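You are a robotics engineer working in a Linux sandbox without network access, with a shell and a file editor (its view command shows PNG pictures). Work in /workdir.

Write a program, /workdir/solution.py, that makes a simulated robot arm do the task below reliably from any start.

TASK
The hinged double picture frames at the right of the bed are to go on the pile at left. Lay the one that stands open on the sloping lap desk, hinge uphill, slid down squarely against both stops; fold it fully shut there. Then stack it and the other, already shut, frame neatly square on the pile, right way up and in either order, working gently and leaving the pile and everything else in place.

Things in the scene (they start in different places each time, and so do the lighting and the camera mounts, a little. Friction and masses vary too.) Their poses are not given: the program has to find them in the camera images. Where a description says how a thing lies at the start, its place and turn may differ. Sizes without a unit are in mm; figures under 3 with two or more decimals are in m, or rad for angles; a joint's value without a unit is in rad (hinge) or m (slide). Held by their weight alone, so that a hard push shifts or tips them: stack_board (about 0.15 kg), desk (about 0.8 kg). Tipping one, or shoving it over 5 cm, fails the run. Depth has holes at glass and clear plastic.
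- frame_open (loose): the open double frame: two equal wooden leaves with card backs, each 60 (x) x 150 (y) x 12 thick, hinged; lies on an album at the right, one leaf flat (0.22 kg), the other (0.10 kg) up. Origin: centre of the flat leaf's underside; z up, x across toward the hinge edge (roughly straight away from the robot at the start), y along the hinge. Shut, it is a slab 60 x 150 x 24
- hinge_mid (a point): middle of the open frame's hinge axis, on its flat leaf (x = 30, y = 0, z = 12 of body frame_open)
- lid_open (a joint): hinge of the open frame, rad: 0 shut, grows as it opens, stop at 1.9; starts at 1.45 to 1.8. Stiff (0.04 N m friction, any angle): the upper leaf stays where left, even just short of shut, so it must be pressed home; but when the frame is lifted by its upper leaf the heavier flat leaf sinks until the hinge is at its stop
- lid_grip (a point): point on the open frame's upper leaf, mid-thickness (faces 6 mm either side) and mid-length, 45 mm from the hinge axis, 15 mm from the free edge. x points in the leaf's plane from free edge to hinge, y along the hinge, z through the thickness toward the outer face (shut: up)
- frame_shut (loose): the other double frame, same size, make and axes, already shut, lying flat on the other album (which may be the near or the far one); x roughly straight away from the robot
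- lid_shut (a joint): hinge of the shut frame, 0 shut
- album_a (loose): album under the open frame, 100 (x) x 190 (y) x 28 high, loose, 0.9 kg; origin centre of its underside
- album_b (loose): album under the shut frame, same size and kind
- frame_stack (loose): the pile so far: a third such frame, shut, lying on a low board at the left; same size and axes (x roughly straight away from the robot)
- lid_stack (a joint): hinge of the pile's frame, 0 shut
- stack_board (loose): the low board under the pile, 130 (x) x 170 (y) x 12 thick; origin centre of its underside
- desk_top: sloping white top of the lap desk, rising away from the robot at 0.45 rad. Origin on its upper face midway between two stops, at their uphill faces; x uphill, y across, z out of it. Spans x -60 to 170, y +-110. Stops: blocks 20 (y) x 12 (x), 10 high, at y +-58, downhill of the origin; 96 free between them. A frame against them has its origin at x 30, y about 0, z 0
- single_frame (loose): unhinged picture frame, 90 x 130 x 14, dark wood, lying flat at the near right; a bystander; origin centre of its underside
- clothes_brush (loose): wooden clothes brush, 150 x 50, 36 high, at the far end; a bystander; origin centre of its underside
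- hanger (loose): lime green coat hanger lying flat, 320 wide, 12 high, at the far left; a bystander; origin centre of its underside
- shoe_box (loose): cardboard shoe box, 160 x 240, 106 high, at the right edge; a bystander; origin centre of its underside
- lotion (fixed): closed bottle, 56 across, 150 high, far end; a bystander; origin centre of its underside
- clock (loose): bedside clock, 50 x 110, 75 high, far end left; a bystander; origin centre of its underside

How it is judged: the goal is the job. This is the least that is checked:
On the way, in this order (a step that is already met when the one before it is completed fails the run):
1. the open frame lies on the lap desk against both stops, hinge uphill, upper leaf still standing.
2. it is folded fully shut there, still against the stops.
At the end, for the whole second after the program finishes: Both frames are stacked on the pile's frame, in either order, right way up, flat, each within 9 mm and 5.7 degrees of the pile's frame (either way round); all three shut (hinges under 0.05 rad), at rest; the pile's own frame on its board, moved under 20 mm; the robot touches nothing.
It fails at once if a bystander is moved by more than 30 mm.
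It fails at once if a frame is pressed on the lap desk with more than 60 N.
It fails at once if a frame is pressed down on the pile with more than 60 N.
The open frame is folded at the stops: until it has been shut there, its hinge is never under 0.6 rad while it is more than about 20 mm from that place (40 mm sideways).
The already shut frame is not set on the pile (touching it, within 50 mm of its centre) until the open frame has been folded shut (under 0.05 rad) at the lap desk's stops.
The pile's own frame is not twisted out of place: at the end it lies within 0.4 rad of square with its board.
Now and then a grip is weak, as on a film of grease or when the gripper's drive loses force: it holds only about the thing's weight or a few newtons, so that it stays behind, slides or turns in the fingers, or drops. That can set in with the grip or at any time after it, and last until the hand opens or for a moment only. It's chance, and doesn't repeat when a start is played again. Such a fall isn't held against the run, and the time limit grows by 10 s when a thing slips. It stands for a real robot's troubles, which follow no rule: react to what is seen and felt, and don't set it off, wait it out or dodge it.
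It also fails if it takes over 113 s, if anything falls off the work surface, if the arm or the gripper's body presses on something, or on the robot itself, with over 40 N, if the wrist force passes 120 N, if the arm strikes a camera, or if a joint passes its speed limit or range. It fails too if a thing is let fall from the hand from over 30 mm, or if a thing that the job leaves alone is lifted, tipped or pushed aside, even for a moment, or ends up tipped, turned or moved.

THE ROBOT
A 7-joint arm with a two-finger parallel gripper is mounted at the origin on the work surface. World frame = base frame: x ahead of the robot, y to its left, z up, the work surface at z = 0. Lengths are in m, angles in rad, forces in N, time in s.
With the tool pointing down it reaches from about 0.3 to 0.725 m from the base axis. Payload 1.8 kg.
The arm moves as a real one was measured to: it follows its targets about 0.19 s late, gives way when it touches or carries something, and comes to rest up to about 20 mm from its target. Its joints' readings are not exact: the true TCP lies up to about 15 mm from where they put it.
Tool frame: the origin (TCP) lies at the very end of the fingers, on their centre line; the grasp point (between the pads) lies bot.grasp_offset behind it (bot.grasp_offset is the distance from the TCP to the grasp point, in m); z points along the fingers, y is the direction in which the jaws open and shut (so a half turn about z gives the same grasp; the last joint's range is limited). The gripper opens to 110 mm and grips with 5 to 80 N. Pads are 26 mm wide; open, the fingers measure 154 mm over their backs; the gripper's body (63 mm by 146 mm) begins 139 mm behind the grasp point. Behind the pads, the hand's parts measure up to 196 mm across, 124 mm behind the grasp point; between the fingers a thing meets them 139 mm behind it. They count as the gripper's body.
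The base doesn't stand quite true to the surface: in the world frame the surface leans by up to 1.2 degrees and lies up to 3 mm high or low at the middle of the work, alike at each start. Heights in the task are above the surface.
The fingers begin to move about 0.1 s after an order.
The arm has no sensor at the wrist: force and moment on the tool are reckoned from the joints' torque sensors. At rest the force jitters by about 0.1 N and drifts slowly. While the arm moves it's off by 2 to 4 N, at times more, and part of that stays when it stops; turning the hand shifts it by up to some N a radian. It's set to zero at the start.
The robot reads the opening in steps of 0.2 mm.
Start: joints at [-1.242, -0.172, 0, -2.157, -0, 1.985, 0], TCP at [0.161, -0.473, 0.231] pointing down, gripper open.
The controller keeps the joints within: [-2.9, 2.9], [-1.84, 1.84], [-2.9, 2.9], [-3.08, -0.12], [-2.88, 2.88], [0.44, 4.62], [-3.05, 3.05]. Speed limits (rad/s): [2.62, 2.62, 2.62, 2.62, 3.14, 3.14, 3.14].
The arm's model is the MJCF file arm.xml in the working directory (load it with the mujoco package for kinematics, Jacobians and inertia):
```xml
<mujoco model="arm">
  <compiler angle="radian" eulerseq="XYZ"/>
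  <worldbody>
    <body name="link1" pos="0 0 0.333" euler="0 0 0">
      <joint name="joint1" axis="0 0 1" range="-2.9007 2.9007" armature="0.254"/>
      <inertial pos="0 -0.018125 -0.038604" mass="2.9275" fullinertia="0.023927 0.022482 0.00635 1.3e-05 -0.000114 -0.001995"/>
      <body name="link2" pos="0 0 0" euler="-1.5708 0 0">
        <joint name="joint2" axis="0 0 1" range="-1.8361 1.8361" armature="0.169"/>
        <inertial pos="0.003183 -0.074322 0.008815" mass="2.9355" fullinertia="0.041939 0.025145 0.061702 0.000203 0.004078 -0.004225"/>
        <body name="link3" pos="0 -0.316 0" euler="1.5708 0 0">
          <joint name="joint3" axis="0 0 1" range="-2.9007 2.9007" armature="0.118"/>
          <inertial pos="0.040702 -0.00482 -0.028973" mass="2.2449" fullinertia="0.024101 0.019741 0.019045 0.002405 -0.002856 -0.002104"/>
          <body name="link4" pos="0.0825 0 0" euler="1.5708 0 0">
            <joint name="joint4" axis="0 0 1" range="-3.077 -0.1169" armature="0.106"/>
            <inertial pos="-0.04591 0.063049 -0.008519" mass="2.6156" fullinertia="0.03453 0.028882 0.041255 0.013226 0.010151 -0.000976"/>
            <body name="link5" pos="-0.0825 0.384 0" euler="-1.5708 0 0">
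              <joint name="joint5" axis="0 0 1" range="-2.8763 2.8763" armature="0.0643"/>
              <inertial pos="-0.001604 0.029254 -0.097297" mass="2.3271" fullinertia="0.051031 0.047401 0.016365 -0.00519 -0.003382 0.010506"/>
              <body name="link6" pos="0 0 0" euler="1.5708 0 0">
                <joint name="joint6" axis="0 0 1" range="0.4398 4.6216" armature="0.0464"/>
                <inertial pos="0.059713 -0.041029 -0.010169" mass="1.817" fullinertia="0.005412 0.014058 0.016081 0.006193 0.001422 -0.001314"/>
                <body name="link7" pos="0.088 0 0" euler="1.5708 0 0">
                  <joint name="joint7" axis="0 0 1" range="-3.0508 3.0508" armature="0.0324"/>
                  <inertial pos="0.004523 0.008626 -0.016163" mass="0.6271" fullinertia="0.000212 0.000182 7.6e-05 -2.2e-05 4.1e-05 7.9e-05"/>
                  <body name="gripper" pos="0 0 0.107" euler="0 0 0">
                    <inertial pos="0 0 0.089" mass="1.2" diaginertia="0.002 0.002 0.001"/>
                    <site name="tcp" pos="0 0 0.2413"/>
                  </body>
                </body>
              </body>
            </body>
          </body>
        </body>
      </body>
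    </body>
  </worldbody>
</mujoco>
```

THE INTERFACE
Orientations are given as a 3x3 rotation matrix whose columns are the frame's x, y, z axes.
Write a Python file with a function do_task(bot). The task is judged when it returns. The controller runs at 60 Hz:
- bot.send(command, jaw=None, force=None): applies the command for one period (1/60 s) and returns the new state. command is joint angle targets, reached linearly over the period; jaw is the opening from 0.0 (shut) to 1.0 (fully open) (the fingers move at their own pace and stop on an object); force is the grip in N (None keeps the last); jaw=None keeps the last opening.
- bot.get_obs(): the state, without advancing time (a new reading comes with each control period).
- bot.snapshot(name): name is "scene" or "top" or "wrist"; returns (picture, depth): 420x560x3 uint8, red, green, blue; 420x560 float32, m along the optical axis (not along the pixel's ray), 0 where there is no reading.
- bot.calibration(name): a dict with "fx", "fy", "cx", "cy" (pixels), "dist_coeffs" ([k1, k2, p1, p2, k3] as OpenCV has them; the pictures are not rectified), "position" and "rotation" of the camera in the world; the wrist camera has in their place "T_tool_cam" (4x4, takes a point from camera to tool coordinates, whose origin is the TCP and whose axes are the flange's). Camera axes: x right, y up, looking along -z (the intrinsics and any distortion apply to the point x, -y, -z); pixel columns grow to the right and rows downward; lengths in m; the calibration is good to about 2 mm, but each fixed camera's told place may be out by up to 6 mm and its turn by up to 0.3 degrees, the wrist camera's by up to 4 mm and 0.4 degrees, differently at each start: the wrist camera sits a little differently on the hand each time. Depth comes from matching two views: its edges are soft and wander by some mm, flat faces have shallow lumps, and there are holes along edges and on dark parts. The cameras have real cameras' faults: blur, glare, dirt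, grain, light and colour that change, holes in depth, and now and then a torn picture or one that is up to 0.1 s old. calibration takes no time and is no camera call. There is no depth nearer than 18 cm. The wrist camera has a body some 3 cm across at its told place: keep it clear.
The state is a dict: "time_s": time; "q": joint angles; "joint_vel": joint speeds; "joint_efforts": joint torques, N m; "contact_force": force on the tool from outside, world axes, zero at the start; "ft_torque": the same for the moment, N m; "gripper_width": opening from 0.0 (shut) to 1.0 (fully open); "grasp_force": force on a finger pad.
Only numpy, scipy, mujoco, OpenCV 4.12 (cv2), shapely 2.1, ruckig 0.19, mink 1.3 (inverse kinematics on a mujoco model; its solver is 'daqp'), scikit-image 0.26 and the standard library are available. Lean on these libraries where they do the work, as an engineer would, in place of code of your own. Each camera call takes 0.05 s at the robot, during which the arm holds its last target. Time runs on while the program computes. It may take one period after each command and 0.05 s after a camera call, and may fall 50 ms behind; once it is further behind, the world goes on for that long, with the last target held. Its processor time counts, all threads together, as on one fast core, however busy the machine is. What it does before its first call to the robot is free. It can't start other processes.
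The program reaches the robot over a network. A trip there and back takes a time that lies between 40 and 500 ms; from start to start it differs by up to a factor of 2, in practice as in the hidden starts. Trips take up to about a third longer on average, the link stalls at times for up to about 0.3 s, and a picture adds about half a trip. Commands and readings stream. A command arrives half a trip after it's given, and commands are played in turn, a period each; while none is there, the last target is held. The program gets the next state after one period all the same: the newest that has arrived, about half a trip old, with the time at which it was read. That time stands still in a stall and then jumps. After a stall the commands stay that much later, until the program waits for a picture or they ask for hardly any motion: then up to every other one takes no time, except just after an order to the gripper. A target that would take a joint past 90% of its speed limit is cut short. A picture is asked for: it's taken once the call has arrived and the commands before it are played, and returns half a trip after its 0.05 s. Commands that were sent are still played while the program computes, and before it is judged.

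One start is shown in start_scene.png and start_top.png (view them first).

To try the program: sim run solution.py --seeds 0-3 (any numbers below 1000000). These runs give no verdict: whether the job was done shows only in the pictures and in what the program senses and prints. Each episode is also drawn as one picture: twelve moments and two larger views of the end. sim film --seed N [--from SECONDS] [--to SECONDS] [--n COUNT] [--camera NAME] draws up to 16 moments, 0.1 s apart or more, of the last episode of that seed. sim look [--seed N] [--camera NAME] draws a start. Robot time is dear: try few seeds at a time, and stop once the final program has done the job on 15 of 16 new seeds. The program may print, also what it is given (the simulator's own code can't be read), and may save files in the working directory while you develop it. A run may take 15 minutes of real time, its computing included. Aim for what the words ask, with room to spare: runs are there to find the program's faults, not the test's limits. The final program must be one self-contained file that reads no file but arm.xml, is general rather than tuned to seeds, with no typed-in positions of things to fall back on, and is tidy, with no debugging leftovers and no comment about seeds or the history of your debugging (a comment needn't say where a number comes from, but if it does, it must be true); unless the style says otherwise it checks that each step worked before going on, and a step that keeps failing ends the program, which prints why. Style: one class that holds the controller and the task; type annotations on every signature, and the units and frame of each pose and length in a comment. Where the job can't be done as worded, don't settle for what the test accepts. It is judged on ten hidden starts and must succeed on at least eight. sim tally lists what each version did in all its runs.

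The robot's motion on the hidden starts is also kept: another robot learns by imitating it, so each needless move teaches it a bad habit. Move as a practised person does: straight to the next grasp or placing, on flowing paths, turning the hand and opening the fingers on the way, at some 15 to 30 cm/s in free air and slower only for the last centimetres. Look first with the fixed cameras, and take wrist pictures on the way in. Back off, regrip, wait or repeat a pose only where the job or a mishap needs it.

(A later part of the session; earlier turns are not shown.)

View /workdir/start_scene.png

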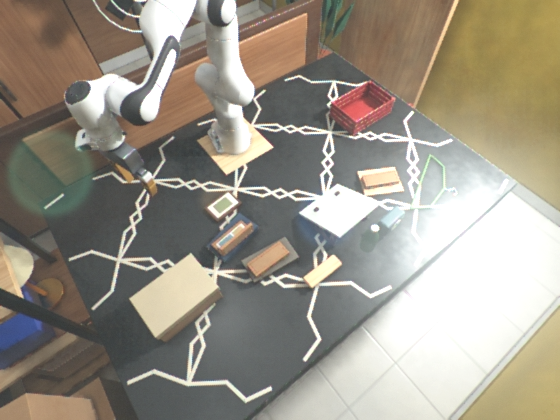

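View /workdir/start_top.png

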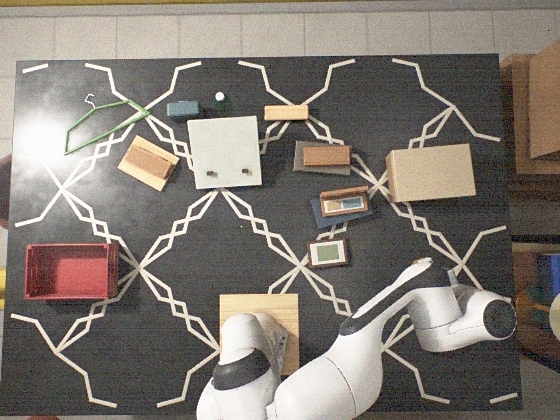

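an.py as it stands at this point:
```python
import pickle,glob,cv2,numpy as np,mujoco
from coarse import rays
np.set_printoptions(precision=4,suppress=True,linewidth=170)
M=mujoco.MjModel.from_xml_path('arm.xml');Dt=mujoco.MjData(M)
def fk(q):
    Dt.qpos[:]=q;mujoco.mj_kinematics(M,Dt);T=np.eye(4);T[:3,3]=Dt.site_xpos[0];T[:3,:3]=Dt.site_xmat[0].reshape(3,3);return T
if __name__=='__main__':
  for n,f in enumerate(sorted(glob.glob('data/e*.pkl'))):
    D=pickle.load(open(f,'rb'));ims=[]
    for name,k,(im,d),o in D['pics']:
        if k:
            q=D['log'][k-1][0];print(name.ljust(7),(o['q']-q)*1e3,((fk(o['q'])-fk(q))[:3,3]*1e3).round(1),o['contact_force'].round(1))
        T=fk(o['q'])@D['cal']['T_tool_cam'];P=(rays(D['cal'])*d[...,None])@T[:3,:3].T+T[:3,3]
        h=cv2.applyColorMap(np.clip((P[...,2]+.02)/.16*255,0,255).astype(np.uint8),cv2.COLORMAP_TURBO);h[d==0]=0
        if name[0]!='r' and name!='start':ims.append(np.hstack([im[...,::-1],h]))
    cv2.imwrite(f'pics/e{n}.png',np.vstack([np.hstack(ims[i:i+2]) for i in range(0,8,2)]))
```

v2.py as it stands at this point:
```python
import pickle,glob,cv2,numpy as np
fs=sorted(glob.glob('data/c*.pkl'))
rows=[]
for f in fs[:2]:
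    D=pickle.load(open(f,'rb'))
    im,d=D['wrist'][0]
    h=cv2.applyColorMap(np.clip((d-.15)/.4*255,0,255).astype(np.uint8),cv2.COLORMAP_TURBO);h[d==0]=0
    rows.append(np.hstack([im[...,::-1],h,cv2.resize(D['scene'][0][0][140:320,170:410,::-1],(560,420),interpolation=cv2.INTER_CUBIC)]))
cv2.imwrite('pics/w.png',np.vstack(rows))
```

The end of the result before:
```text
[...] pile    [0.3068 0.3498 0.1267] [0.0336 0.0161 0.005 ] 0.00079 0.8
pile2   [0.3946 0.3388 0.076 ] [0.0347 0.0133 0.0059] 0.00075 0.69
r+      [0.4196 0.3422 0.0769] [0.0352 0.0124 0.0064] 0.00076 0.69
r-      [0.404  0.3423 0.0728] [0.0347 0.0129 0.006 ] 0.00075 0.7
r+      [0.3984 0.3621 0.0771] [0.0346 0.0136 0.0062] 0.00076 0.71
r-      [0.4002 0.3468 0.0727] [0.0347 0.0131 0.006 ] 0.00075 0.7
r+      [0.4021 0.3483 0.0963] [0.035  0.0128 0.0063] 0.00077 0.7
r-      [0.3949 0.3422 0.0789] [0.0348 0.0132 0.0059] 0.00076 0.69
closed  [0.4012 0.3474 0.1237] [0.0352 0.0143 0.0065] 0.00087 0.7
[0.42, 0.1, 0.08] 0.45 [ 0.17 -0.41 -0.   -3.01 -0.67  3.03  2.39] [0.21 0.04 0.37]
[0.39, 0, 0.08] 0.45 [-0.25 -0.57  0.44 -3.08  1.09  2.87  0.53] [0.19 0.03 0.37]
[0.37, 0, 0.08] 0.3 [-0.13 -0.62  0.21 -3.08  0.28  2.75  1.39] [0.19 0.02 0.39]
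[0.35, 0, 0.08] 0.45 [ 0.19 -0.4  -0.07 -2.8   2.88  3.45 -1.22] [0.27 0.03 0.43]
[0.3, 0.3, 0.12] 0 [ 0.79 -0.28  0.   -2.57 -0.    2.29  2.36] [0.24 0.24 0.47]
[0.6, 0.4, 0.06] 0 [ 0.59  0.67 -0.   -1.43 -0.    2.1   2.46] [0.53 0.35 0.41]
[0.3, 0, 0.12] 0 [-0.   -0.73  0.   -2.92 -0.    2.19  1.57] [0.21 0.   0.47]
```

```bash
cd /workdir; cat > fit.py <<'E'
from an import *
from scipy import ndimage
from scipy.optimize import least_squares
from scipy.spatial.transform import Rotation as Ro
import time
def pose(xyz=(0,0,0),rv=(0,0,0)):
    T=np.eye(4);T[:3,:3]=Ro.from_rotvec(rv).as_matrix();T[:3,3]=xyz;return T
def plane(P,z0,tols):
    A=np.c_[P[:,:2],np.ones(len(P))];w=np.array([0,0,z0])
    for t in tols:
        m=abs(P[:,2]-A@w)<t;w=np.linalg.lstsq(A[m],P[m,2],rcond=None)[0]
    return w
def fit_face(R,d,eye,guess,half,step,slack=.012,dbg=None):
    dist,idx=ndimage.distance_transform_edt(d==0,return_indices=True);D=d[tuple(idx)];blind=dist>4
    def local(T):
        C=np.linalg.inv(T)@eye;dirs=R@C[:3,:3].T;return C[:3,3],dirs,C[:3,3]+dirs*D[...,None]
    o,dirs,P=local(guess)
    ins=(abs(P[...,0])<half[0])&(abs(P[...,1])<half[1])&(abs(P[...,2])<slack)&(d>0)
    flat=cv2.morphologyEx(P[...,2].astype(np.float32),cv2.MORPH_GRADIENT,np.ones((5,5)))<.003
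    Q=P[ins&flat];hist,e=np.histogram(Q[:,2],24,(-slack,slack));z0=e[np.convolve(hist,np.ones(5),'same').argmax()]+slack/24
    w=plane(Q[::3],z0,(.005,.003,.002,.002))
    T=guess@pose((0,0,w[2]),(w[1],-w[0],0))
    o,dirs,P=local(T);h=P[...,2]
    hidden=cv2.dilate(((h>.006)|blind).astype(np.uint8),np.ones((11,11),np.uint8))>0
    on=(h>-step/2)&~hidden
    lab=cv2.connectedComponents(on.astype(np.uint8),connectivity=4)[1];face=lab==np.bincount(lab[ins&on]).argmax()
    k=np.ones((3,3),np.uint8);below=(h<=-step/2)&~hidden
    edge=(face&(cv2.dilate(below.astype(np.uint8),k)>0))|(below&(cv2.dilate(face.astype(np.uint8),k)>0))
    r=dirs[edge][::2];pts=np.array([o[:2]+r[:,:2]*((z-o[2])/r[:,2:]) for z in (0,-step/2)])
    def res(x):
        c,s=np.cos(x[2]),np.sin(x[2]);u=(pts-x[:2])@np.array([[c,-s],[s,c]])
        return np.r_[(abs(u)-half).max(-1).min(0)-x[3],x[3]*3,x[:2]*.02,x[2]*.002]
    x=np.zeros(4)
    for sc in (.008,.0015):x=least_squares(res,x,loss='cauchy',f_scale=sc,x_scale=[1,1,15,1],xtol=1e-4,ftol=1e-4).x
    rr=res(x)[:-4]
    return T@pose((*x[:2],0),(0,0,x[2])),(x[3]*1e3,(abs(rr)<.0025).mean(),np.median(abs(rr))*1e3,len(rr))
if __name__=='__main__':
  for f in sorted(glob.glob('data/e*.pkl')):
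    D=pickle.load(open(f,'rb'));R=rays(D['cal']);print(D['F'])
    for name,k,(im,d),o in D['pics'][1:]:
        Tt=fk(o['q']);eye=Tt@D['cal']['T_tool_cam']
        kind=name.strip('2') if name.strip('2') in D['F'] else 'pile';x,y,yaw=D['F'][kind]
        z,half,step,tilt={'open':(.04,(.03,.075),.012,0),'shut':(.052,(.03,.075),.024,0),'pile':(.036,(.03,.075),.024,0),'desk':(.0875,(.115,.11),.03,.45)}[kind]
        t=time.time();T,q=fit_face(R,d,eye,pose((x,y,z+.006),(0,0,yaw))@pose(rv=(0,-tilt,0)),np.array(half),step,.009)
        print(name.ljust(7),(Tt[:3,3]*1e3).round(0),(T[:3,3]*1e3).round(1),Ro.from_matrix(T[:3,:3]).as_euler('ZYX'),np.round(q,2),round(time.time()-t,3))
E
python fit.py
```

```text
{'desk': array([ 0.5805,  0.037 , -0.108 ]), 'pile': array([0.5067, 0.3548, 0.0314]), 'shut': array([ 0.5786, -0.2586,  0.2809]), 'open': array([ 0.4048, -0.3027,  0.0109])}
open    [ 428. -298.  177.] [ 407.9 -310.5   41.8] [-0.0377 -0.0304 -0.0166] [  0.42   0.99   0.64 336.  ] 0.328
open2   [ 431. -300.  126.] [ 407.5 -309.2   41.6] [-0.0252 -0.0211 -0.0151] [  0.56   0.99   0.63 386.  ] 0.05
shut    [ 579. -257.  146.] [ 582.6 -265.8   58.1] [ 0.2318 -0.0296 -0.0206] [  0.21   0.99   0.62 582.  ] 0.048
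desk    [559.  41. 193.] [572.1  30.6  87.3] [-0.1047 -0.4892 -0.0045] [  -1.07    0.99    0.69 1058.  ] 0.055
desk2   [529.  43. 151.] [569.5  37.1  89. ] [-0.1004 -0.4869  0.0035] [  -1.19    1.      0.68 1073.  ] 0.056
pile    [411. 344. 127.] [518.1 357.9  46.1] [-0.0161 -0.0334  0.0105] [  0.19   1.     0.55 380.  ] 0.047
pile2   [502. 348.  76.] [517.3 355.8  43.8] [-0.0115 -0.0369  0.0088] [  0.03   1.     0.47 576.  ] 0.048
r+      [530. 353.  76.] [517.4 355.3  43.2] [-0.0139 -0.0391  0.0078] [  0.15   0.99   0.6  550.  ] 0.045
r-      [513. 352.  72.] [516.9 355.1  43.7] [-0.0085 -0.0358  0.0087] [  0.05   1.     0.49 644.  ] 0.046
r+      [506. 372.  77.] [517.2 355.8  43.7] [-0.0058 -0.0358  0.0095] [  0.02   1.     0.47 618.  ] 0.049
r-      [510. 356.  72.] [517.1 355.7  43.6] [-0.0102 -0.0354  0.0089] [ -0.01   1.     0.53 620.  ] 0.048
r+      [511. 357.  96.] [517.9 355.5  43.7] [-0.0165 -0.0389  0.0092] [ -0.04   1.     0.51 602.  ] 0.047
r-      [502. 351.  79.] [517.3 355.6  43.7] [-0.007  -0.0371  0.0089] [  0.04   0.99   0.52 588.  ] 0.048
closed  [510. 356. 124.] [518.7 355.5  43.7] [-0.012  -0.0365  0.0058] [  0.07   1.     0.56 355.  ] 0.043
{'desk': array([ 0.4923,  0.1096, -0.0508]), 'pile': array([ 0.399 ,  0.3462, -0.1514]), 'shut': array([ 0.3652, -0.2326, -0.4286]), 'open': array([ 0.5539, -0.2215, -0.0983])}
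open    [ 584. -224.  175.] [ 570.1 -238.8   44.1] [-0.0994 -0.0107 -0.0156] [ -0.19   0.97   0.71 362.  ] 0.083
open2   [ 580. -222.  126.] [ 569.8 -237.5   43.8] [-0.0905 -0.0189 -0.0129] [  0.03   0.99   0.7  412.  ] 0.043
shut    [ 363. -230.  147.] [ 374.1 -249.    54.7] [-0.437  -0.0236 -0.005 ] [  0.04   1.     0.56 566.  ] 0.045
desk    [462. 110. 194.] [496.2  97.3  86.9] [-0.0623 -0.4804  0.0024] [  -1.29    0.98    0.66 1057.  ] 0.048
desk2   [440. 109. 152.] [492.  103.9  89. ] [-0.0544 -0.4818  0.0079] [  -1.04    0.99    0.7  1004.  ] 0.049
pile    [307. 350. 127.] [415.8 347.8  43.5] [-0.1597 -0.0252  0.0185] [ -0.11   1.     0.51 346.  ] 0.041
pile2   [395. 339.  76.] [414.6 345.1  41.6] [-0.1511 -0.0263  0.0181] [ -0.2   1.    0.5 604. ] 0.043
r+      [420. 342.  77.] [415.1 344.3  41.2] [-0.1516 -0.0274  0.017 ] [  0.01   1.     0.59 544.  ] 0.046
r-      [404. 342.  73.] [414.5 345.   41.4] [-0.1493 -0.0266  0.0176] [  0.05   1.     0.43 612.  ] 0.042
r+      [398. 362.  77.] [414.6 345.1  41.5] [-0.149  -0.0237  0.0172] [ -0.03   1.     0.5  595.  ] 0.043
r-      [400. 347.  73.] [414.7 345.1  41.5] [-0.1504 -0.0295  0.0172] [ -0.03   0.99   0.57 620.  ] 0.044
r+      [402. 348.  96.] [415.1 345.1  41.7] [-0.1535 -0.0262  0.0165] [ -0.02   1.     0.49 564.  ] 0.044
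r-      [395. 342.  79.] [414.8 345.1  41.6] [-0.1511 -0.0254  0.0181] [ -0.1    1.     0.52 578.  ] 0.042
closed  [401. 347. 124.] [416.  345.9  41.9] [-0.1421 -0.0252  0.0164] [  0.24   1.     0.51 346.  ] 0.042
```

```bash
cd /workdir; cat > solution.py <<'E'
"""Fold the open picture frame on the lap desk, then stack it and the shut one on the pile.

Lengths are in m, angles in rad, forces in N, times in s. A pose is a 4x4 matrix, in the
world frame unless a comment names another. A picture frame's pose is the centre of its
lower leaf's underside (x toward the hinge, z up); the desk's pose is that of desk_top.
The top camera gives the layout; each grasp and placing is aimed from a wrist depth
picture taken on the way in, so that the errors of the joint readings mostly cancel.
"""
from typing import Any, Callable, Optional

import cv2
import mink
import mujoco
import numpy as np
import shapely
from scipy import ndimage
from scipy.optimize import least_squares
from scipy.spatial.transform import Rotation

Array = np.ndarray
Leg = tuple[Array, float]  # a tool pose (world) and the speed to get there (m/s)


def pose(x: float = 0.0, y: float = 0.0, z: float = 0.0, pitch: float = 0.0, yaw: float = 0.0) -> Array:
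    """Pose in its parent's frame: shift (m), then yaw about z, then pitch about y (rad)."""
    result = np.eye(4)
    result[:3, :3] = Rotation.from_euler("ZY", [yaw, pitch]).as_matrix()
    result[:3, 3] = x, y, z
    return result


def apply(transform: Array, points: Array) -> Array:
    """Take points (m, last axis xyz) from a pose's own frame to its parent's."""
    return points @ transform[:3, :3].T + transform[:3, 3]


def heading(transform: Array) -> float:
    """Turn (rad) of a pose's x axis about its parent's z."""
    return float(np.arctan2(transform[1, 0], transform[0, 0]))


def lean(transform: Array) -> float:
    """Angle (rad) between a pose's z axis and its parent's."""
    return float(np.arccos(np.clip(transform[2, 2], -1.0, 1.0)))


def fit_plane(points: Array, height: float, bands: tuple[float, ...]) -> Array:
    """Fit z = a x + b y + c (m, the points' frame), from z = height, in narrowing inlier bands (m)."""
    design = np.c_[points[:, :2], np.ones(len(points))]
    plane = np.array([0.0, 0.0, height])
    for band in bands:
        near = np.abs(points[:, 2] - design @ plane) < band
        if near.sum() > 10:
            plane = np.linalg.lstsq(design[near], points[near, 2], rcond=None)[0]
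    return plane


def on_plane(plane: Array, x: float, y: float) -> Array:
    """Pose on the plane z = a x + b y + c at x, y (m, the plane's frame), z along its normal."""
    result = pose(x, y, plane @ [x, y, 1.0])
    normal = np.array([-plane[0], -plane[1], 1.0])
    result[:3, :3] = Rotation.align_vectors(normal, [0.0, 0.0, 1.0])[0].as_matrix()
    return result


def grow(mask: Array, pixels: int) -> Array:
    """Widen a mask on all sides."""
    return cv2.dilate(mask.astype(np.uint8), np.ones((2 * pixels + 1,) * 2, np.uint8)) > 0


def grid(*axes: Any) -> Array:
    """All combinations of the values on each axis, one per row."""
    return np.stack(np.meshgrid(*axes), -1).reshape(-1, len(axes))


class FrameStacker:
    """The arm's controller, its perception and the task."""

    # The things (m, rad, N).
    HALF = np.array([0.030, 0.075])  # half size of a leaf, its own x and y
    LEAF = 0.012  # thickness of a leaf
    SLAB = 0.024  # thickness of a shut frame
    WEIGHT = 3.1  # of a frame
    HINGE_STOP = 1.9
    ALBUM = 0.028  # height above the bed
    BOARD = 0.012  # height above the bed
    SLOPE = 0.45  # of the desk
    DESK_HALF = np.array([0.115, 0.110])  # half size of the desk top, desk frame
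    DESK_MID = 0.055  # x of the desk top's middle, desk frame
    STOP_Y = 0.058  # the stops lie at plus and minus this y, desk frame
    SEAT = pose(0.030)  # a frame against the stops, desk frame

    # The hand (m, N).
    DOWN = np.array([[0, -1, 0, 0], [-1, 0, 0, 0], [0, 0, -1, 0], [0, 0, 0, 1.0]])  # tool over a thing, its frame
    JAW_MAX = 0.110
    JAW_SLAB = 0.086  # opening around a shut frame, and for folding
    JAW_LID = 0.046  # opening around the upper leaf
    GRIP = 35.0
    LID_TIP = 0.022  # fingertips to hinge when the upper leaf is held
    SLAB_TIP = 0.003  # fingertips above a shut frame's underside, so that both leaves are held
    FOLD_ARM = 0.045  # hinge to the place where the finger pushes the upper leaf

    # Motion (s, m/s, rad/s, m, N).
    DT = 1.0 / 60.0
    FAST, NEAR, SLOW, TOUCH = 0.27, 0.14, 0.06, 0.025
    TURN_SPEED = 0.9
    JAW_SPEED = 0.16
    BLEND = 0.42  # time over which a change of velocity is spread
    CLEARANCE = 0.028  # kept above the height map in free travel
    FORCE_LIMIT = 22.0
    TRIES = 4

    # The arm's servo, fitted to recorded motion: springs and dampers in the joints
    # (N m/rad, N m s/rad) and at the flange (world axes, N/m and N m/rad, and per speed),
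    # dry friction and steady bias (N m), and weight that the servo does not carry (N).
    JOINT_SPRING = np.array([40.0, 30.0, 50.0, 25.0, 35.0, 25.0, 10.0])
    JOINT_DAMPER = np.array([5.0, 5.8, 5.0, 5.1, 3.2, 2.1, 1.2])
    FLANGE_SPRING = np.repeat([400.0, 15.0], 3)
    FLANGE_DAMPER = np.repeat([37.0, 2.0], 3)
    FRICTION = np.array([0.80, 1.10, 0.85, 0.78, 0.75, 0.72, 0.29])
    BIAS = np.array([0.12, -0.66, 0.15, 0.17, 0.0, 0.02, -0.06])
    SAG = 2.5

    # The height map (m above the bed): cell size, world x and y of the first cell, cells.
    CELL = 0.005
    MAP_ORIGIN = np.array([0.15, -0.65])
    MAP_SHAPE = (150, 260)
    TALLEST = 0.17  # whatever stands higher is the robot

    def __init__(self, bot: Any) -> None:
        self.bot = bot
        self.model = mujoco.MjModel.from_xml_path("arm.xml")
        self.sensed = mujoco.MjData(self.model)
        self.plan = mink.Configuration(self.model)
        self.reach = mink.FrameTask("tcp", "site", position_cost=1.0, orientation_cost=0.4)
        self.posture = mink.PostureTask(self.model, cost=np.array([0, 0, 0.004, 0, 0.002, 0, 0]))
        self.posture.set_target(np.zeros(7))
        self.limits = [
            mink.ConfigurationLimit(self.model, min_distance_from_limits=0.04),
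            mink.VelocityLimit(self.model, {f"joint{i + 1}": 1.5 for i in range(7)}),
        ]
        self.cameras = {name: bot.calibration(name) for name in ("top", "wrist")}
        self.rays = {name: self._pixel_rays(camera) for name, camera in self.cameras.items()}

        self.state = bot.get_obs()
        self.plan.update(self.state["q"])
        self.goal = self._tool()  # tool pose last asked for
        self.speed = np.zeros(7)  # planned joint speeds, rad/s
        self.drag = np.zeros(7)  # share of each joint's friction being offset, -1 to 1
        self.jaw = self.jaw_goal = self.JAW_MAX  # opening last ordered, and wanted (m)
        self.load = 0.0  # weight being offset (N)
        self.held_width = 0.0  # thickness of what is held (m), 0 for an empty hand
        self.lost_at: Optional[Array] = None  # tool pose at which the hand came up empty

        self.heights = np.zeros(self.MAP_SHAPE, np.float32)
        self.eye = np.eye(4)  # wrist camera's pose at its last picture
        self.depth = np.zeros(self.rays["wrist"].shape[:2], np.float32)  # that picture, holes filled (m)
        self.blind = self.depth == 0  # its pixels far from any reading
        self.bed = np.zeros(3)  # the bed's plane (world, m) in the last picture of either camera

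    # ------------------------------------------------------------------ control

    def _tool(self) -> Array:
        """Tool pose by the newest joint readings."""
        self.sensed.qpos[:] = self.state["q"]
        mujoco.mj_kinematics(self.model, self.sensed)
        tool = pose(*self.sensed.site("tcp").xpos)
        tool[:3, :3] = self.sensed.site("tcp").xmat.reshape(3, 3)
        return tool

    def _width(self) -> float:
        """Measured opening of the fingers (m)."""
        return self.state["gripper_width"] * self.JAW_MAX

    def _tick(self, tool: Array) -> None:
        """Run one period toward a tool pose, leading the servo by its lag, friction and load."""
        before = self.plan.q.copy()
        self.reach.set_target(mink.SE3.from_matrix(tool))
        speed = mink.solve_ik(self.plan, [self.reach, self.posture], self.DT, "daqp", 2e-4, limits=self.limits)
        self.plan.integrate_inplace(speed, self.DT)
        self.drag = np.clip(self.drag + np.clip((self.plan.q - before) / 4e-4, -0.3, 0.3), -1.0, 1.0)
        self.load += np.clip(self.WEIGHT * (self.held_width > 0) - self.load, -0.3, 0.15)

        data, jacobian, inertial = self.plan.data, np.zeros((6, 7)), np.zeros(7)
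        mujoco.mj_jacBody(self.model, data, jacobian[:3], jacobian[3:], self.model.body("gripper").id)
        mujoco.mj_crb(self.model, data)
        mujoco.mj_mulM(self.model, data, inertial, np.clip((speed - self.speed) / self.DT, -4.0, 4.0))
        spring = np.diag(self.JOINT_SPRING) + jacobian.T * self.FLANGE_SPRING @ jacobian
        damper = np.diag(self.JOINT_DAMPER) + jacobian.T * self.FLANGE_DAMPER @ jacobian
        torque = inertial + damper @ speed + self.FRICTION * self.drag + self.BIAS
        torque += jacobian[2] * (self.SAG + self.load)
        self.goal, self.speed = tool, speed

        order = None
        if self.jaw != self.jaw_goal:
            step = self.JAW_SPEED * self.DT
            self.jaw = float(np.clip(self.jaw_goal, self.jaw - step, self.jaw + step))
            order = self.jaw / self.JAW_MAX
        command = np.clip(self.plan.q + np.linalg.solve(spring, torque), *self.model.jnt_range.T)
        self.state = self.bot.send(command, order, None if order is None else self.GRIP)
        if self.held_width and self._width() < self.held_width - 0.006:
            self.held_width, self.lost_at = 0.0, self._tool()

    def _move(self, *legs: Leg) -> None:
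        """Flow through the legs' poses with rounded corners; stop short if the load is lost."""
        start = self.goal
        turn = Rotation.from_matrix(start[:3, :3])
        knots, times = [np.r_[start[:3, 3], 0.0, 0.0, 0.0]], [0.0]  # world place (m) and turn from the start
        for tool, speed in legs:
            knots.append(np.r_[tool[:3, 3], (Rotation.from_matrix(tool[:3, :3]) * turn.inv()).as_rotvec()])
            shift, angle = np.linalg.norm((knots[-1] - knots[-2]).reshape(2, 3), axis=1)
            times.append(times[-1] + max(shift / speed, angle / self.TURN_SPEED, 1e-4))
        clock = np.arange(0.0, times[-1] + self.DT, self.DT)
        path = np.array([np.interp(clock, times, column) for column in np.transpose(knots)]).T
        window = np.hanning(round(self.BLEND / self.DT) + 2)[1:-1]
        window /= window.sum()
        recent = np.tile(path[0], (len(window), 1))
        carrying, halted = self.held_width > 0, False
        index, last = 0, len(path) - 1
        while index < last + len(window):
            recent = np.vstack([recent[1:], path[min(index, last)]])
            point = window @ recent
            tool = pose(*point[:3])
            tool[:3, :3] = (Rotation.from_rotvec(point[3:]) * turn).as_matrix()
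            self._tick(tool)
            halted |= np.linalg.norm(self.state["contact_force"]) > self.FORCE_LIMIT
            if halted or (carrying and not self.held_width):
                last = min(last, index)
            index += 1
        if halted:
            raise RuntimeError("the hand ran into something")

    def _wait(self, done: Callable[[], bool], limit: float) -> bool:
        """Hold the pose until a condition is met, for at most limit (s)."""
        for _ in range(round(limit / self.DT)):
            if done():
                return True
            self._tick(self.goal)
        return False

    def _route(self, goal: Array, load: Optional[Array] = None) -> list[Leg]:
        """Legs straight to a tool pose, arched just clear of the map; load is points in the tool frame (m)."""
        side = max(self._width(), self.jaw_goal) / 2
        hand = [grid([-0.013, 0.013], [-side - back, side + back], [z]) for back, z in ((0.005, 0), (0.022, -0.06))]
        points = np.vstack(hand + ([] if load is None else [load]))
        start = self.goal
        turn = Rotation.from_matrix(goal[:3, :3] @ start[:3, :3].T).as_rotvec()
        obstacles = ndimage.maximum_filter(self.heights, 7)

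        def along(share: float, rise: float) -> Array:
            tool = pose(*(start[:3, 3] + share * (goal[:3, 3] - start[:3, 3]) + [0.0, 0.0, rise]))
            tool[:3, :3] = Rotation.from_rotvec(share * turn).as_matrix() @ start[:3, :3]
            return tool

        profile = [(0.0, 0.0), (1.0, 0.0), (0.5, -1.0)]  # share of the way, and rise above the straight line (m)
        for share in np.linspace(0.04, 0.96, 24):
            world = apply(along(share, 0.0), points)
            profile.append((share, max(0.0, (obstacles[self._cells(world)] + self.CLEARANCE - world[:, 2]).max())))
        arch = sorted(point for point in set(shapely.MultiPoint(profile).convex_hull.exterior.coords) if point[1] > 0)
        return [(along(*point), self.FAST) for point in arch] + [(goal, self.FAST)]

    def _grip(self, width: float) -> bool:
        """Close on a thing of this thickness (m); true if it is held firmly."""
        self.jaw_goal, self.lost_at = 0.0, None
        self._wait(lambda: self.state["grasp_force"] > 0.6 * self.GRIP or self._width() < width / 2, 1.6)
        if abs(self._width() - width) < 0.005 and self.state["grasp_force"] > 0.6 * self.GRIP:
            self.held_width = width
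        return self.held_width > 0

    def _release(self) -> None:
        """Open the fingers, and return once they are on their way."""
        self.held_width, self.jaw, self.jaw_goal = 0.0, self._width(), self.JAW_SLAB
        self._wait(lambda: False, 0.2)

    # --------------------------------------------------------------- perception

    @staticmethod
    def _pixel_rays(camera: dict[str, Any]) -> Array:
        """Each pixel's ray in the camera frame, scaled to 1 m of depth."""
        matrix = np.array([[camera["fx"], 0, camera["cx"]], [0, camera["fy"], camera["cy"]], [0, 0, 1]])
        pixels = grid(np.arange(560.0), np.arange(420.0))
        flat = cv2.undistortPoints(pixels[:, None], matrix, np.asarray(camera["dist_coeffs"])).reshape(420, 560, 2)
        return np.dstack([flat[..., 0], -flat[..., 1], -np.ones((420, 560))])

    def _cells(self, points: Array) -> tuple[Array, Array]:
        """Height map indices under points (world, m)."""
        cells = np.round((points[..., :2] - self.MAP_ORIGIN) / self.CELL).astype(int)
        cells = np.clip(cells, 0, np.subtract(self.MAP_SHAPE, 1))
        return cells[..., 0], cells[..., 1]

    def _footprint(self, frame: Array, margin: float) -> tuple[Array, Array]:
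        """Height map indices under a picture frame at this pose, widened by margin (m)."""
        axes = [np.arange(-half, half, self.CELL / 2) for half in self.HALF + margin]
        return self._cells(apply(frame, grid(*axes, [0.0])))

    def _map_heights(self) -> None:
        """Make the height map from a picture of the top camera."""
        camera, depth = self.cameras["top"], self.bot.snapshot("top")[1]
        points = (self.rays["top"] * depth[..., None]) @ np.transpose(camera["rotation"]) + camera["position"]
        cells = (points[..., :2] - self.MAP_ORIGIN) / self.CELL
        mapped = ((cells > 0) & (cells < self.MAP_SHAPE)).all(-1) & (points[..., 2] > -0.06) & (depth > 0)
        points = points[mapped & ~grow((points[..., 2] > self.TALLEST) & (depth > 0), 4)]
        self.bed = fit_plane(points[::7], np.median(points[:, 2]), (0.02, 0.01, 0.006, 0.005))
        heights = np.full(self.MAP_SHAPE, -1.0, np.float32)
        np.maximum.at(heights, self._cells(points), points[:, 2] - points[:, :2] @ self.bed[:2] - self.bed[2])
        nearest = ndimage.distance_transform_edt(heights == -1.0, return_distances=False, return_indices=True)
        self.heights = cv2.medianBlur(heights[tuple(nearest)], 3)

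    def _match(self, patches: list[tuple[float, ...]], slope: float = 0.0) -> Optional[Array]:
        """Level pose at z = 0 where the height map best fits a pattern, None if it fits nowhere.

        A patch is (x from, x to, y from, y to, lowest, highest, weight), in m in the pattern's
        frame. The first lies around the origin, and its heights rise along x by slope.
        """
        probes = np.vstack([
            np.c_[grid(np.linspace(x0, x1, 3), np.linspace(y0, y1, 7)), np.tile(rest, (21, 1))]
            for x0, x1, y0, y1, *rest in patches
        ])
        probes[:21, 2:4] += slope * probes[:21, :1]
        low, high = patches[0][4:6]
        centres = np.argwhere(ndimage.binary_erosion((self.heights > low) & (self.heights < high)))
        if not len(centres):
            return None
        padded = np.pad(self.heights, 40)
        yaws, scores = np.arange(-0.9, 0.91, 0.06), []
        for yaw in yaws:
            offsets = np.round(probes[:, :2] @ pose(yaw=yaw)[:2, :2].T / self.CELL).astype(int) + 40
            found = padded[centres[:, :1] + offsets[:, 0], centres[:, 1:] + offsets[:, 1]]
            scores.append(((found > probes[:, 2]) & (found < probes[:, 3])) @ probes[:, 4] / probes[:, 4].sum())
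        score = np.array(scores)
        if score.max() < 0.8:
            return None
        close = np.linalg.norm(centres - centres[score.max(0).argmax()], axis=1) < 8
        turns, places = np.nonzero((score > score.max() - 0.04) & close)
        return pose(*(centres[places].mean(0) * self.CELL + self.MAP_ORIGIN), yaw=yaws[turns].mean())

    def _survey(self) -> dict[str, Array]:
        """Rough poses of the desk and the three frames, z counted from the bed."""

        def rim(x: float, y: float, highest: float) -> list[tuple[float, ...]]:
            sides = [(s * x, s * x, -0.8 * y, 0.8 * y, -1, highest, 1) for s in (-1, 1)]
            return sides + [(-0.6 * x, 0.6 * x, s * y, s * y, -1, highest, 1) for s in (-1, 1)]

        board = [(s * 0.045, s * 0.055, -0.06, 0.06, 0.006, 0.022, 1) for s in (-1, 1)]
        upper_leaf = [(0.037, 0.043, -0.065, 0.065, 0.06, 0.115, 3), (0.072, 0.072, -0.065, 0.065, -1, 0.04, 1)]
        patterns = {
            "desk": [(-0.09, 0.09, -0.095, 0.095, 0.075, 0.1, 4), *rim(0.12, 0.125, 0.04)],
            "pile": [(-0.02, 0.02, -0.065, 0.065, 0.027, 0.045, 3), *rim(0.042, 0.087, 0.024), *board],
            "shut": [(-0.02, 0.02, -0.065, 0.065, 0.043, 0.062, 3), *rim(0.042, 0.087, 0.04)],
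            "open": [(-0.02, 0.012, -0.065, 0.065, 0.03, 0.05, 2), *upper_leaf,
                     (-0.042, -0.042, -0.06, 0.06, -1, 0.034, 1),
                     *[(0.0, 0.04, s * 0.09, s * 0.09, -1, 0.035, 1) for s in (-1, 1)]],
        }
        for _ in range(self.TRIES):
            self._map_heights()
            found = {name: self._match(patches, np.tan(self.SLOPE) * (name == "desk"))
                     for name, patches in patterns.items()}
            missing = [name for name, place in found.items() if place is None]
            if not missing:
                middle = np.median(self.heights[self._footprint(found["desk"], 0.0)])  # of the desk top, above the bed
                return {
                    "desk": found["desk"] @ pose(z=middle, pitch=-self.SLOPE) @ pose(-self.DESK_MID),
                    "pile": found["pile"] @ pose(z=self.BOARD),
                    "shut": found["shut"] @ pose(z=self.ALBUM),
                    "open": found["open"] @ pose(z=self.ALBUM),
                }
        raise RuntimeError(f"the top camera does not show: {', '.join(missing)}")

    def _snap(self) -> None:
        """Take a wrist picture, and find the bed's plane in it."""
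        depth = self.bot.snapshot("wrist")[1]
        self.state = self.bot.get_obs()
        self.eye = self._tool() @ self.cameras["wrist"]["T_tool_cam"]
        distance, nearest = ndimage.distance_transform_edt(depth == 0, return_indices=True)
        self.depth, self.blind = depth[tuple(nearest)], distance > 4
        points = self._cloud(np.eye(4))[::4, ::4][depth[::4, ::4] > 0]
        bare = (ndimage.maximum_filter(self.heights, 9)[self._cells(points)] < 0.01) & (np.abs(points[:, 2]) < 0.04)
        if bare.sum() > 300:
            self.bed = fit_plane(points[bare], np.median(points[bare, 2]), (0.015, 0.008, 0.004, 0.003))

    def _cloud(self, origin: Array) -> Array:
        """The wrist picture's points (m) in the frame of a pose."""
        return apply(np.linalg.inv(origin) @ self.eye, self.rays["wrist"] * self.depth[..., None])

    def _on_bed(self, rough: Array) -> Array:
        """Pose of a thing whose rough pose is counted from a level bed at z = 0."""
        x, y = rough[:2, 3]
        return on_plane(self.bed, x, y) @ pose(-x, -y) @ rough

    def _fit_face(self, guess: Array, half: Array, step: float, slack: float) -> Optional[Array]:
        """Pose of a rectangular top face in the wrist picture, None if it is not there.

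        The face has this half size (m), lies within slack (m) of the guessed pose's xy plane
        and stands step (m) above what is around it. Its plane comes from the points on it,
        its place and turn from those parts of its outline that nothing hides.
        """
        points = self._cloud(guess)
        rough = cv2.morphologyEx(points[..., 2], cv2.MORPH_GRADIENT, np.ones((5, 5))) > 0.004
        inside = (np.abs(points) < [*half, slack]).all(-1) & ~self.blind & ~rough
        if inside.sum() < 800:
            return None
        counts, levels = np.histogram(points[inside][:, 2], 24, (-slack, slack))
        level = levels[np.convolve(counts, np.ones(5), "same").argmax()] + slack / 24
        flat = guess @ on_plane(fit_plane(points[inside][::3], level, (0.005, 0.003, 0.002, 0.002, 0.002)), 0, 0)

        height = self._cloud(flat)[..., 2]
        hidden = grow((height > 0.006) | self.blind, 5)
        high, low = (height > -step / 2) & ~hidden, (height <= -step / 2) & ~hidden
        if not (inside & high).any():
            return None
        labels = cv2.connectedComponents(high.astype(np.uint8), connectivity=4)[1]
        face = labels == np.bincount(labels[inside & high]).argmax()
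        camera = np.linalg.inv(flat) @ self.eye
        rays = self.rays["wrist"][(face & grow(low, 1)) | (low & grow(face, 1))][::2] @ camera[:3, :3].T
        if len(rays) < 80:
            return None
        # A ray at the outline grazes the top edge, or meets a visible side half way down.
        outline = np.array([camera[:2, 3] + rays[:, :2] * (z - camera[2, 3]) / rays[:, 2:] for z in (0, -step / 2)])

        def beyond(fit: Array) -> Array:
            cos, sin = np.cos(fit[2]), np.sin(fit[2])
            return np.abs((outline - fit[:2]) @ [[cos, -sin], [sin, cos]]) - half

        def misfit(fit: Array) -> Array:
            return np.r_[beyond(fit).max(-1).min(0) - fit[3], fit * [0.02, 0.02, 0.002, 3.0]]

        fit = np.zeros(4)  # x, y (m) and turn in the plane, and how far blur has moved the outline (m)
        for scale in (0.008, 0.0015):
            fit = least_squares(misfit, fit, loss="cauchy", f_scale=scale, x_scale=[1, 1, 15, 1], ftol=1e-4).x
        good = np.abs(misfit(fit)[:-4]) < 0.003
        per_axis = np.bincount(beyond(fit)[0].argmax(-1)[good], minlength=2)
        if good.mean() < 0.6 or per_axis.min() < 20:
            return None
        return flat @ pose(fit[0], fit[1], yaw=fit[2])

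    def _fit_frame(self, guess: Array, thickness: float, slack: float = 0.008) -> Optional[Array]:
        """Pose of a picture frame by its top face: the lower leaf's or the shut frame's, by thickness (m)."""
        face = self._fit_face(guess @ pose(z=thickness), self.HALF, thickness, slack)
        return None if face is None else face @ pose(z=-thickness)

    def _fit_desk(self, guess: Array) -> Optional[Array]:
        """Pose of the desk top."""
        face = self._fit_face(guess @ pose(self.DESK_MID), self.DESK_HALF, 0.03, 0.02)
        return None if face is None else face @ pose(-self.DESK_MID)

    def _hinge_angle(self, frame: Array) -> Optional[float]:
        """Opening (rad) of the frame at this pose, None if its upper leaf is not in the picture."""
        points = self._cloud(frame @ self._leaf(0.0))[~self.blind]
        radius = np.hypot(points[:, 0], points[:, 2])
        points = points[(np.abs(points[:, 1]) < 0.07) & (radius > 0.04) & (radius < 0.066) & (points[:, 2] > 0.012)]
        angles = np.arange(0.3, self.HINGE_STOP + 0.15, 0.01)
        through = np.outer(np.sin(angles), points[:, 0]) + np.outer(np.cos(angles), points[:, 2])
        counts = (np.abs(through - self.LEAF / 2) < self.LEAF / 2 + 0.001).sum(1)
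        if counts.max() < 300:
            return None
        return min(float(angles[counts > 0.9 * counts.max()].mean()), self.HINGE_STOP)

    def _see(self, *finders: Callable[[], Optional[Array]]) -> Optional[list[Array]]:
        """The poses that the finders make of one wrist picture; a spoilt picture is taken again."""
        for _ in range(3):
            self._snap()
            found = [finder() for finder in finders]
            if all(place is not None for place in found):
                return found
        return None

    # ----------------------------------------------------------------- geometry

    def _leaf(self, angle: float) -> Array:
        """Upper leaf's pose in its frame's: origin on the hinge, x from the free edge, z outward."""
        return pose(self.HALF[0], 0.0, self.LEAF, pitch=angle)

    def _lid_grasp(self, angle: float) -> Array:
        """Tool pose that holds the upper leaf, in the frame of a picture frame open by angle."""
        return self._leaf(angle) @ pose(-self.LID_TIP, 0.0, self.LEAF / 2, pitch=-np.pi / 2) @ self.DOWN

    def _fold_pose(self, angle: float, gap: float) -> Array:
        """Tool pose, in a picture frame's frame, with the far fingertip gap (m) off the upper leaf's back."""
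        tip = apply(self._leaf(angle), np.array([-self.FOLD_ARM, 0.0, self.LEAF + gap]))
        tilt = np.interp(angle, [0.0, self.HINGE_STOP], [0.18, self.HINGE_STOP - np.pi / 2])
        return pose(*tip, pitch=tilt) @ pose(-self.JAW_SLAB / 2) @ self.DOWN

    def _underside(self, held: Array) -> Array:
        """Points (tool frame, m) on the underside of a frame held at this pose in the tool frame."""
        return apply(held, grid(np.linspace(-1, 1, 3) * self.HALF[0], np.linspace(-1, 1, 7) * self.HALF[1], [0.0]))

    def _seated(self, frame: Array, desk: Array) -> bool:
        """Whether a frame lies flat on the desk against both stops."""
        lie = np.linalg.inv(desk) @ frame
        gaps = apply(lie, grid([-self.HALF[0]], [-self.STOP_Y, self.STOP_Y], [0.0]))[:, 0]
        print("DBG seated", (gaps * 1e3).round(1), (lie[:3, 3] * 1e3).round(1), round(lean(lie), 3))
        return gaps.max() < 0.003 and abs(lie[1, 3]) < 0.012 and abs(lie[2, 3]) < 0.004

    # --------------------------------------------------------------------- task

    def _seat(self, rough: Array, rough_desk: Array) -> tuple[Array, float, Array]:
        """Lay the open frame against the stops; returns its pose, its opening and the desk's pose."""
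        self._move(*self._route(rough @ pose(0.035, 0.0, 0.12) @ self.DOWN))
        frame, = self._see(lambda: self._fit_frame(self._on_bed(rough), self.LEAF, 0.006))
        angle = self._hinge_angle(frame)
        print("DBG open", frame[:3, 3], heading(frame), angle)
        grasp = frame @ self._lid_grasp(angle)
        self.jaw_goal = self.JAW_LID
        self._move((grasp @ pose(z=-0.05), self.NEAR), (grasp @ pose(z=-0.012), self.NEAR), (grasp, self.SLOW))
        print("DBG grip", self._grip(self.LEAF), self._width(), self.state["grasp_force"])
        self.heights[self._footprint(rough @ pose(0.012), 0.03)] = self.ALBUM
        held = np.linalg.inv(self._lid_grasp(self.HINGE_STOP))
        lift = pose(z=0.03) @ self.goal
        above = rough_desk @ self.SEAT @ pose(0.03, 0.0, 0.05) @ np.linalg.inv(held)
        self.goal, start = lift, self.goal
        legs = self._route(above, self._underside(held))
        self.goal = start
        self._move((lift, self.NEAR), *legs)
        frame, desk = self._see(lambda: self._fit_frame(self._tool() @ held, self.LEAF, 0.012),
                                lambda: self._fit_desk(self._on_bed(rough_desk)))
        seen = np.linalg.inv(self._tool()) @ frame
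        diff = np.linalg.inv(held) @ seen
        print("DBG held", (diff[:3, 3] * 1e3).round(1), Rotation.from_matrix(diff[:3, :3]).as_rotvec().round(3))
        held = seen @ pose(yaw=-heading(diff))
        seat, hold = desk @ self.SEAT, pose(pitch=-0.02) @ np.linalg.inv(held)
        self._move((seat @ pose(0.014, 0.0, 0.014) @ hold, self.NEAR), (seat @ pose(0.011, 0.0, -0.002) @ hold, self.TOUCH * 1.5),
                   (seat @ pose(-0.005, 0.0, -0.002) @ hold, self.TOUCH))
        self._release()
        self._move((seat @ self._fold_pose(self.HINGE_STOP, 0.008), self.NEAR))
        frame, desk = self._see(lambda: self._fit_frame(seat, self.LEAF, 0.006), lambda: self._fit_desk(desk))
        angle = self._hinge_angle(frame)
        print("DBG seat", self._seated(frame, desk), angle)
        return frame, angle, desk

    def _fold(self, frame: Array, angle: float, desk: Array) -> Array:
        """Fold."""
        legs = [(frame @ self._fold_pose(a, 0.0), 0.09 if a > 0.3 else self.SLOW) for a in np.linspace(angle, 0.0, 14)]
        self._move(*legs, (frame @ self._fold_pose(0.0, -0.007), self.TOUCH))
        self._wait(lambda: False, 0.15)
        self._move((frame @ self._fold_pose(0.0, 0.016), self.NEAR), (frame @ pose(z=0.048) @ self.DOWN, self.NEAR))
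        frame, desk = self._see(lambda: self._fit_frame(frame, self.SLAB), lambda: self._fit_desk(desk))
        print("DBG fold", self._seated(frame, desk))
        return frame

    def _stack(self, frame: Array, rough_pile: Array, level: int) -> None:
        """Stack."""
        grasp = frame @ pose(z=self.SLAB_TIP) @ self.DOWN
        self.jaw_goal = self.JAW_SLAB
        self._move((grasp @ pose(z=-0.03), self.NEAR), (grasp @ pose(z=-0.012), self.NEAR), (grasp, self.SLOW))
        print("DBG grip", self._grip(2 * self.HALF[0]), self._width(), self.state["grasp_force"])
        held = np.linalg.inv(pose(z=self.SLAB_TIP) @ self.DOWN)
        top = rough_pile @ pose(z=self.SLAB * level)
        lift = pose(z=0.025) @ self.goal
        self.goal, start = lift, self.goal
        legs = self._route(top @ pose(-0.085, 0.0, self.SLAB + 0.055) @ np.linalg.inv(held), self._underside(held))
        self.goal = start
        self._move((lift, self.NEAR), *legs)
        frame, top = self._see(lambda: self._fit_frame(self._tool() @ held, self.SLAB, 0.012),
                               lambda: self._fit_frame(self._on_bed(top), self.SLAB))
        seen = np.linalg.inv(self._tool()) @ frame
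        diff = np.linalg.inv(held) @ seen
        print("DBG held", (diff[:3, 3] * 1e3).round(1), Rotation.from_matrix(diff[:3, :3]).as_rotvec().round(3))
        print("DBG top", top[:3, 3], heading(top))
        place, hold = top @ pose(z=self.SLAB), np.linalg.inv(seen)
        self._move((place @ pose(-0.01, 0.0, 0.03) @ hold, self.NEAR), (place @ pose(z=0.01) @ hold, self.SLOW * 1.5),
                   (place @ pose(z=-0.006) @ hold, self.TOUCH))
        self._release()
        self._move((place @ pose(z=0.06) @ self.DOWN, self.NEAR))
        frame, = self._see(lambda: self._fit_frame(place, self.SLAB))
        diff = np.linalg.inv(place) @ frame
        print("DBG placed", (diff[:3, 3] * 1e3).round(1), Rotation.from_matrix(diff[:3, :3]).as_rotvec().round(3))
        self.heights[self._footprint(rough_pile, 0.005)] = self.BOARD + self.SLAB * (level + 2)

    def run(self) -> None:
        """Do the whole job."""
        rough = self._survey()
        frame = self._fold(*self._seat(rough["open"], rough["desk"]))
        self._stack(frame, rough["pile"], 0)
        self._move(*self._route(rough["shut"] @ pose(z=0.09) @ self.DOWN))
        frame, = self._see(lambda: self._fit_frame(self._on_bed(rough["shut"]), self.SLAB))
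        self.heights[self._footprint(rough["shut"], 0.012)] = self.ALBUM
        self._stack(frame, rough["pile"], 1)


def do_task(bot: Any) -> None:
    """Run the job, and print why if it has to be given up."""
    try:
        FrameStacker(bot).run()
    except RuntimeError as reason:
        print(f"Stopped: {reason}")
E
cat > harness.py <<'E'

import pickle as _pk, time as _tm, traceback as _tb
class _Rec:
    def __init__(s,bot): s.b=bot;s.log=[];s.pics=[];s.grasp_offset=bot.grasp_offset;s.fs=None;s.hook=None
    def calibration(s,n): return s.b.calibration(n)
    def get_obs(s): return s.b.get_obs()
    def snapshot(s,n):
        r=s.b.snapshot(n);s.pics.append((n,len(s.log),r,s.b.get_obs()));return r
    def send(s,q,jaw=None,force=None):
        if s.hook: jaw,force=s.hook(s,jaw,force)
        o=s.b.send(q,jaw,force);s.log.append((np.array(q),o,s.fs.plan.q.copy(),s.fs.goal.copy(),s.fs.jaw));return o
HOOK=None
def do_task(bot):
    np.set_printoptions(precision=4,suppress=True)
    r=_Rec(bot);r.hook=HOOK
    try:
        r.fs=FrameStacker(r);r.fs.run()
    except Exception: print(_tb.format_exc()[-700:])
    n=f'data/r{int(_tm.time()*1000)%100000000}.pkl';print(n)
    _pk.dump(dict(log=r.log,pics=r.pics,cal=bot.calibration('wrist'),top=bot.calibration('top')),open(n,'wb'))
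E
cat > kin.py <<'E'
import numpy as np,pickle,glob,time
from solution import *
np.set_printoptions(precision=3,suppress=True,linewidth=170)
D=pickle.load(open(sorted(glob.glob('data/c*.pkl'))[0],'rb'))
class B:
    def __init__(s,D): s.D=D;s.o=dict(D['obs']);s.L=[]
    def calibration(s,n): return s.D[n+'_cal']
    def get_obs(s): return s.o
    def snapshot(s,n): return s.D[n][0]
    def send(s,q,j=None,f=None):
        s.o=dict(s.o,q=s.f.plan.q.copy());s.f.state=s.o;T=np.linalg.inv(s.f.goal)@s.f._tool()
        s.L.append(np.r_[s.o['q'],q,np.linalg.norm(T[:3,3]),Rotation.from_matrix(T[:3,:3]).magnitude()]);return s.o
if __name__=='__main__':
  for f in sorted(glob.glob('data/c*.pkl')):
    b=B(pickle.load(open(f,'rb')));F=b.f=FrameStacker(b);t=time.time();r=F._survey();print(round(time.time()-t,2),[np.r_[v[:3,3],heading(v)] for v in r.values()])
  for x,y,yaw in [(.45,0,0),(.45,0,.2),(.46,.13,-.2),(.46,.13,.2),(.46,-.04,.2),(.48,.125,-.12),(.52,.13,-.2),(.64,.13,-.2)]:
    b=B(D);F=b.f=FrameStacker(b)
    seat=pose(x,y,.0875,-.45,yaw)@pose(-.025);t=time.time()
    F._move((pose(.4,-.3,.15)@F.DOWN,.27));F._move((seat@F._lid_grasp(1.9),.27));n=len(b.L)
    F._move(*[(seat@F._fold_pose(a,0),.09) for a in np.linspace(1.9,0,10)]);F._move((seat@F._fold_pose(0,.016),.14),(seat@pose(z=.048)@F.DOWN,.14));F._move((seat@pose(z=.003)@F.DOWN,.1));g=b.L[-1]
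    F._move((pose(z=.03)@F.goal,.14),(pose(.31,.35,.1)@F.DOWN,.27));L=np.array(b.L)
    print((x,y,yaw),g[:7],g[14:],'err',L[:,14:].max(0),'v',abs(np.diff(L[n:,:7],axis=0)).max()*60,'vc',abs(np.diff(L[:,7:14],axis=0)).max()*60,round((time.time()-t)/len(L)*1e3,2))
E
python kin.py
```

```text
0.18 [array([0.43 , 0.096, 0.063, 0.15 ]), array([0.393, 0.326, 0.012, 0.045]), array([ 0.33 , -0.4  ,  0.028, -0.153]), array([ 0.51 , -0.356,  0.028,  0.076])]
0.18 [array([ 0.523,  0.045,  0.06 , -0.14 ]), array([0.506, 0.354, 0.012, 0.025]), array([ 0.578, -0.259,  0.028,  0.286]), array([ 0.405, -0.302,  0.028,  0.005])]
0.2 [array([ 0.438,  0.112,  0.062, -0.045]), array([ 0.399,  0.346,  0.012, -0.149]), array([ 0.365, -0.233,  0.028, -0.433]), array([ 0.554, -0.221,  0.028, -0.106])]
0.2 [array([0.536, 0.1  , 0.06 , 0.03 ]), array([0.429, 0.306, 0.012, 0.302]), array([ 0.558, -0.186,  0.028,  0.315]), array([ 0.342, -0.312,  0.028, -0.582])]
0.19 [array([ 0.425,  0.124,  0.062, -0.03 ]), array([0.491, 0.421, 0.012, 0.217]), array([ 0.336, -0.285,  0.028, -0.114]), array([ 0.569, -0.297,  0.028, -0.29 ])]
0.22 [array([ 0.564, -0.029,  0.06 ,  0.091]), array([0.591, 0.223, 0.012, 0.046]), array([ 0.615, -0.295,  0.028,  0.14 ]), array([ 0.436, -0.362,  0.028, -0.416])]
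(0.45, 0, 0) [-0.165 -0.429  0.385 -3.037  0.761  3.054  1.049] [0. 0.] err [0.009 0.02 ] v 1.5000000000000047 vc 8.299733643451042 0.88
(0.45, 0, 0.2) [ 0.05  -0.424  0.017 -3.035  0.657  3.036  0.799] [0. 0.] err [0.005 0.011] v 1.5000000000000013 vc 6.864715563938026 0.64
(0.46, 0.13, -0.2) [ 0.146 -0.307  0.194 -2.871 -0.755  2.894  2.82 ] [0. 0.] err [0. 0.] v 0.869846219501329 vc 1.0991221744738766 0.64
(0.46, 0.13, 0.2) [ 0.185 -0.334  0.093 -2.996 -0.139  3.112  1.789] [0. 0.] err [0. 0.] v 0.8447099669834701 vc 1.2559054277477122 0.67
(0.46, -0.04, 0.2) [ 0.117 -0.393 -0.237 -3.001  0.467  3.035  0.795] [0. 0.] err [0. 0.] v 1.3004526254210136 vc 1.4312365321681675 0.75
(0.48, 0.125, -0.12) [ 0.062 -0.264  0.21  -2.85  -0.719  2.967  2.656] [0. 0.] err [0. 0.] v 0.8146764986839816 vc 1.1464232813853625 0.77
(0.52, 0.13, -0.2) [ 0.182 -0.132  0.095 -2.693 -0.831  2.884  2.825] [0. 0.] err [0. 0.] v 0.929821423247672 vc 1.0039642737602095 1.14
(0.64, 0.13, -0.2) [ 0.28   0.155 -0.049 -2.347 -0.669  2.855  2.616] [0. 0.] err [0. 0.] v 0.7544755087733335 vc 0.9401253409173282 1.24
```

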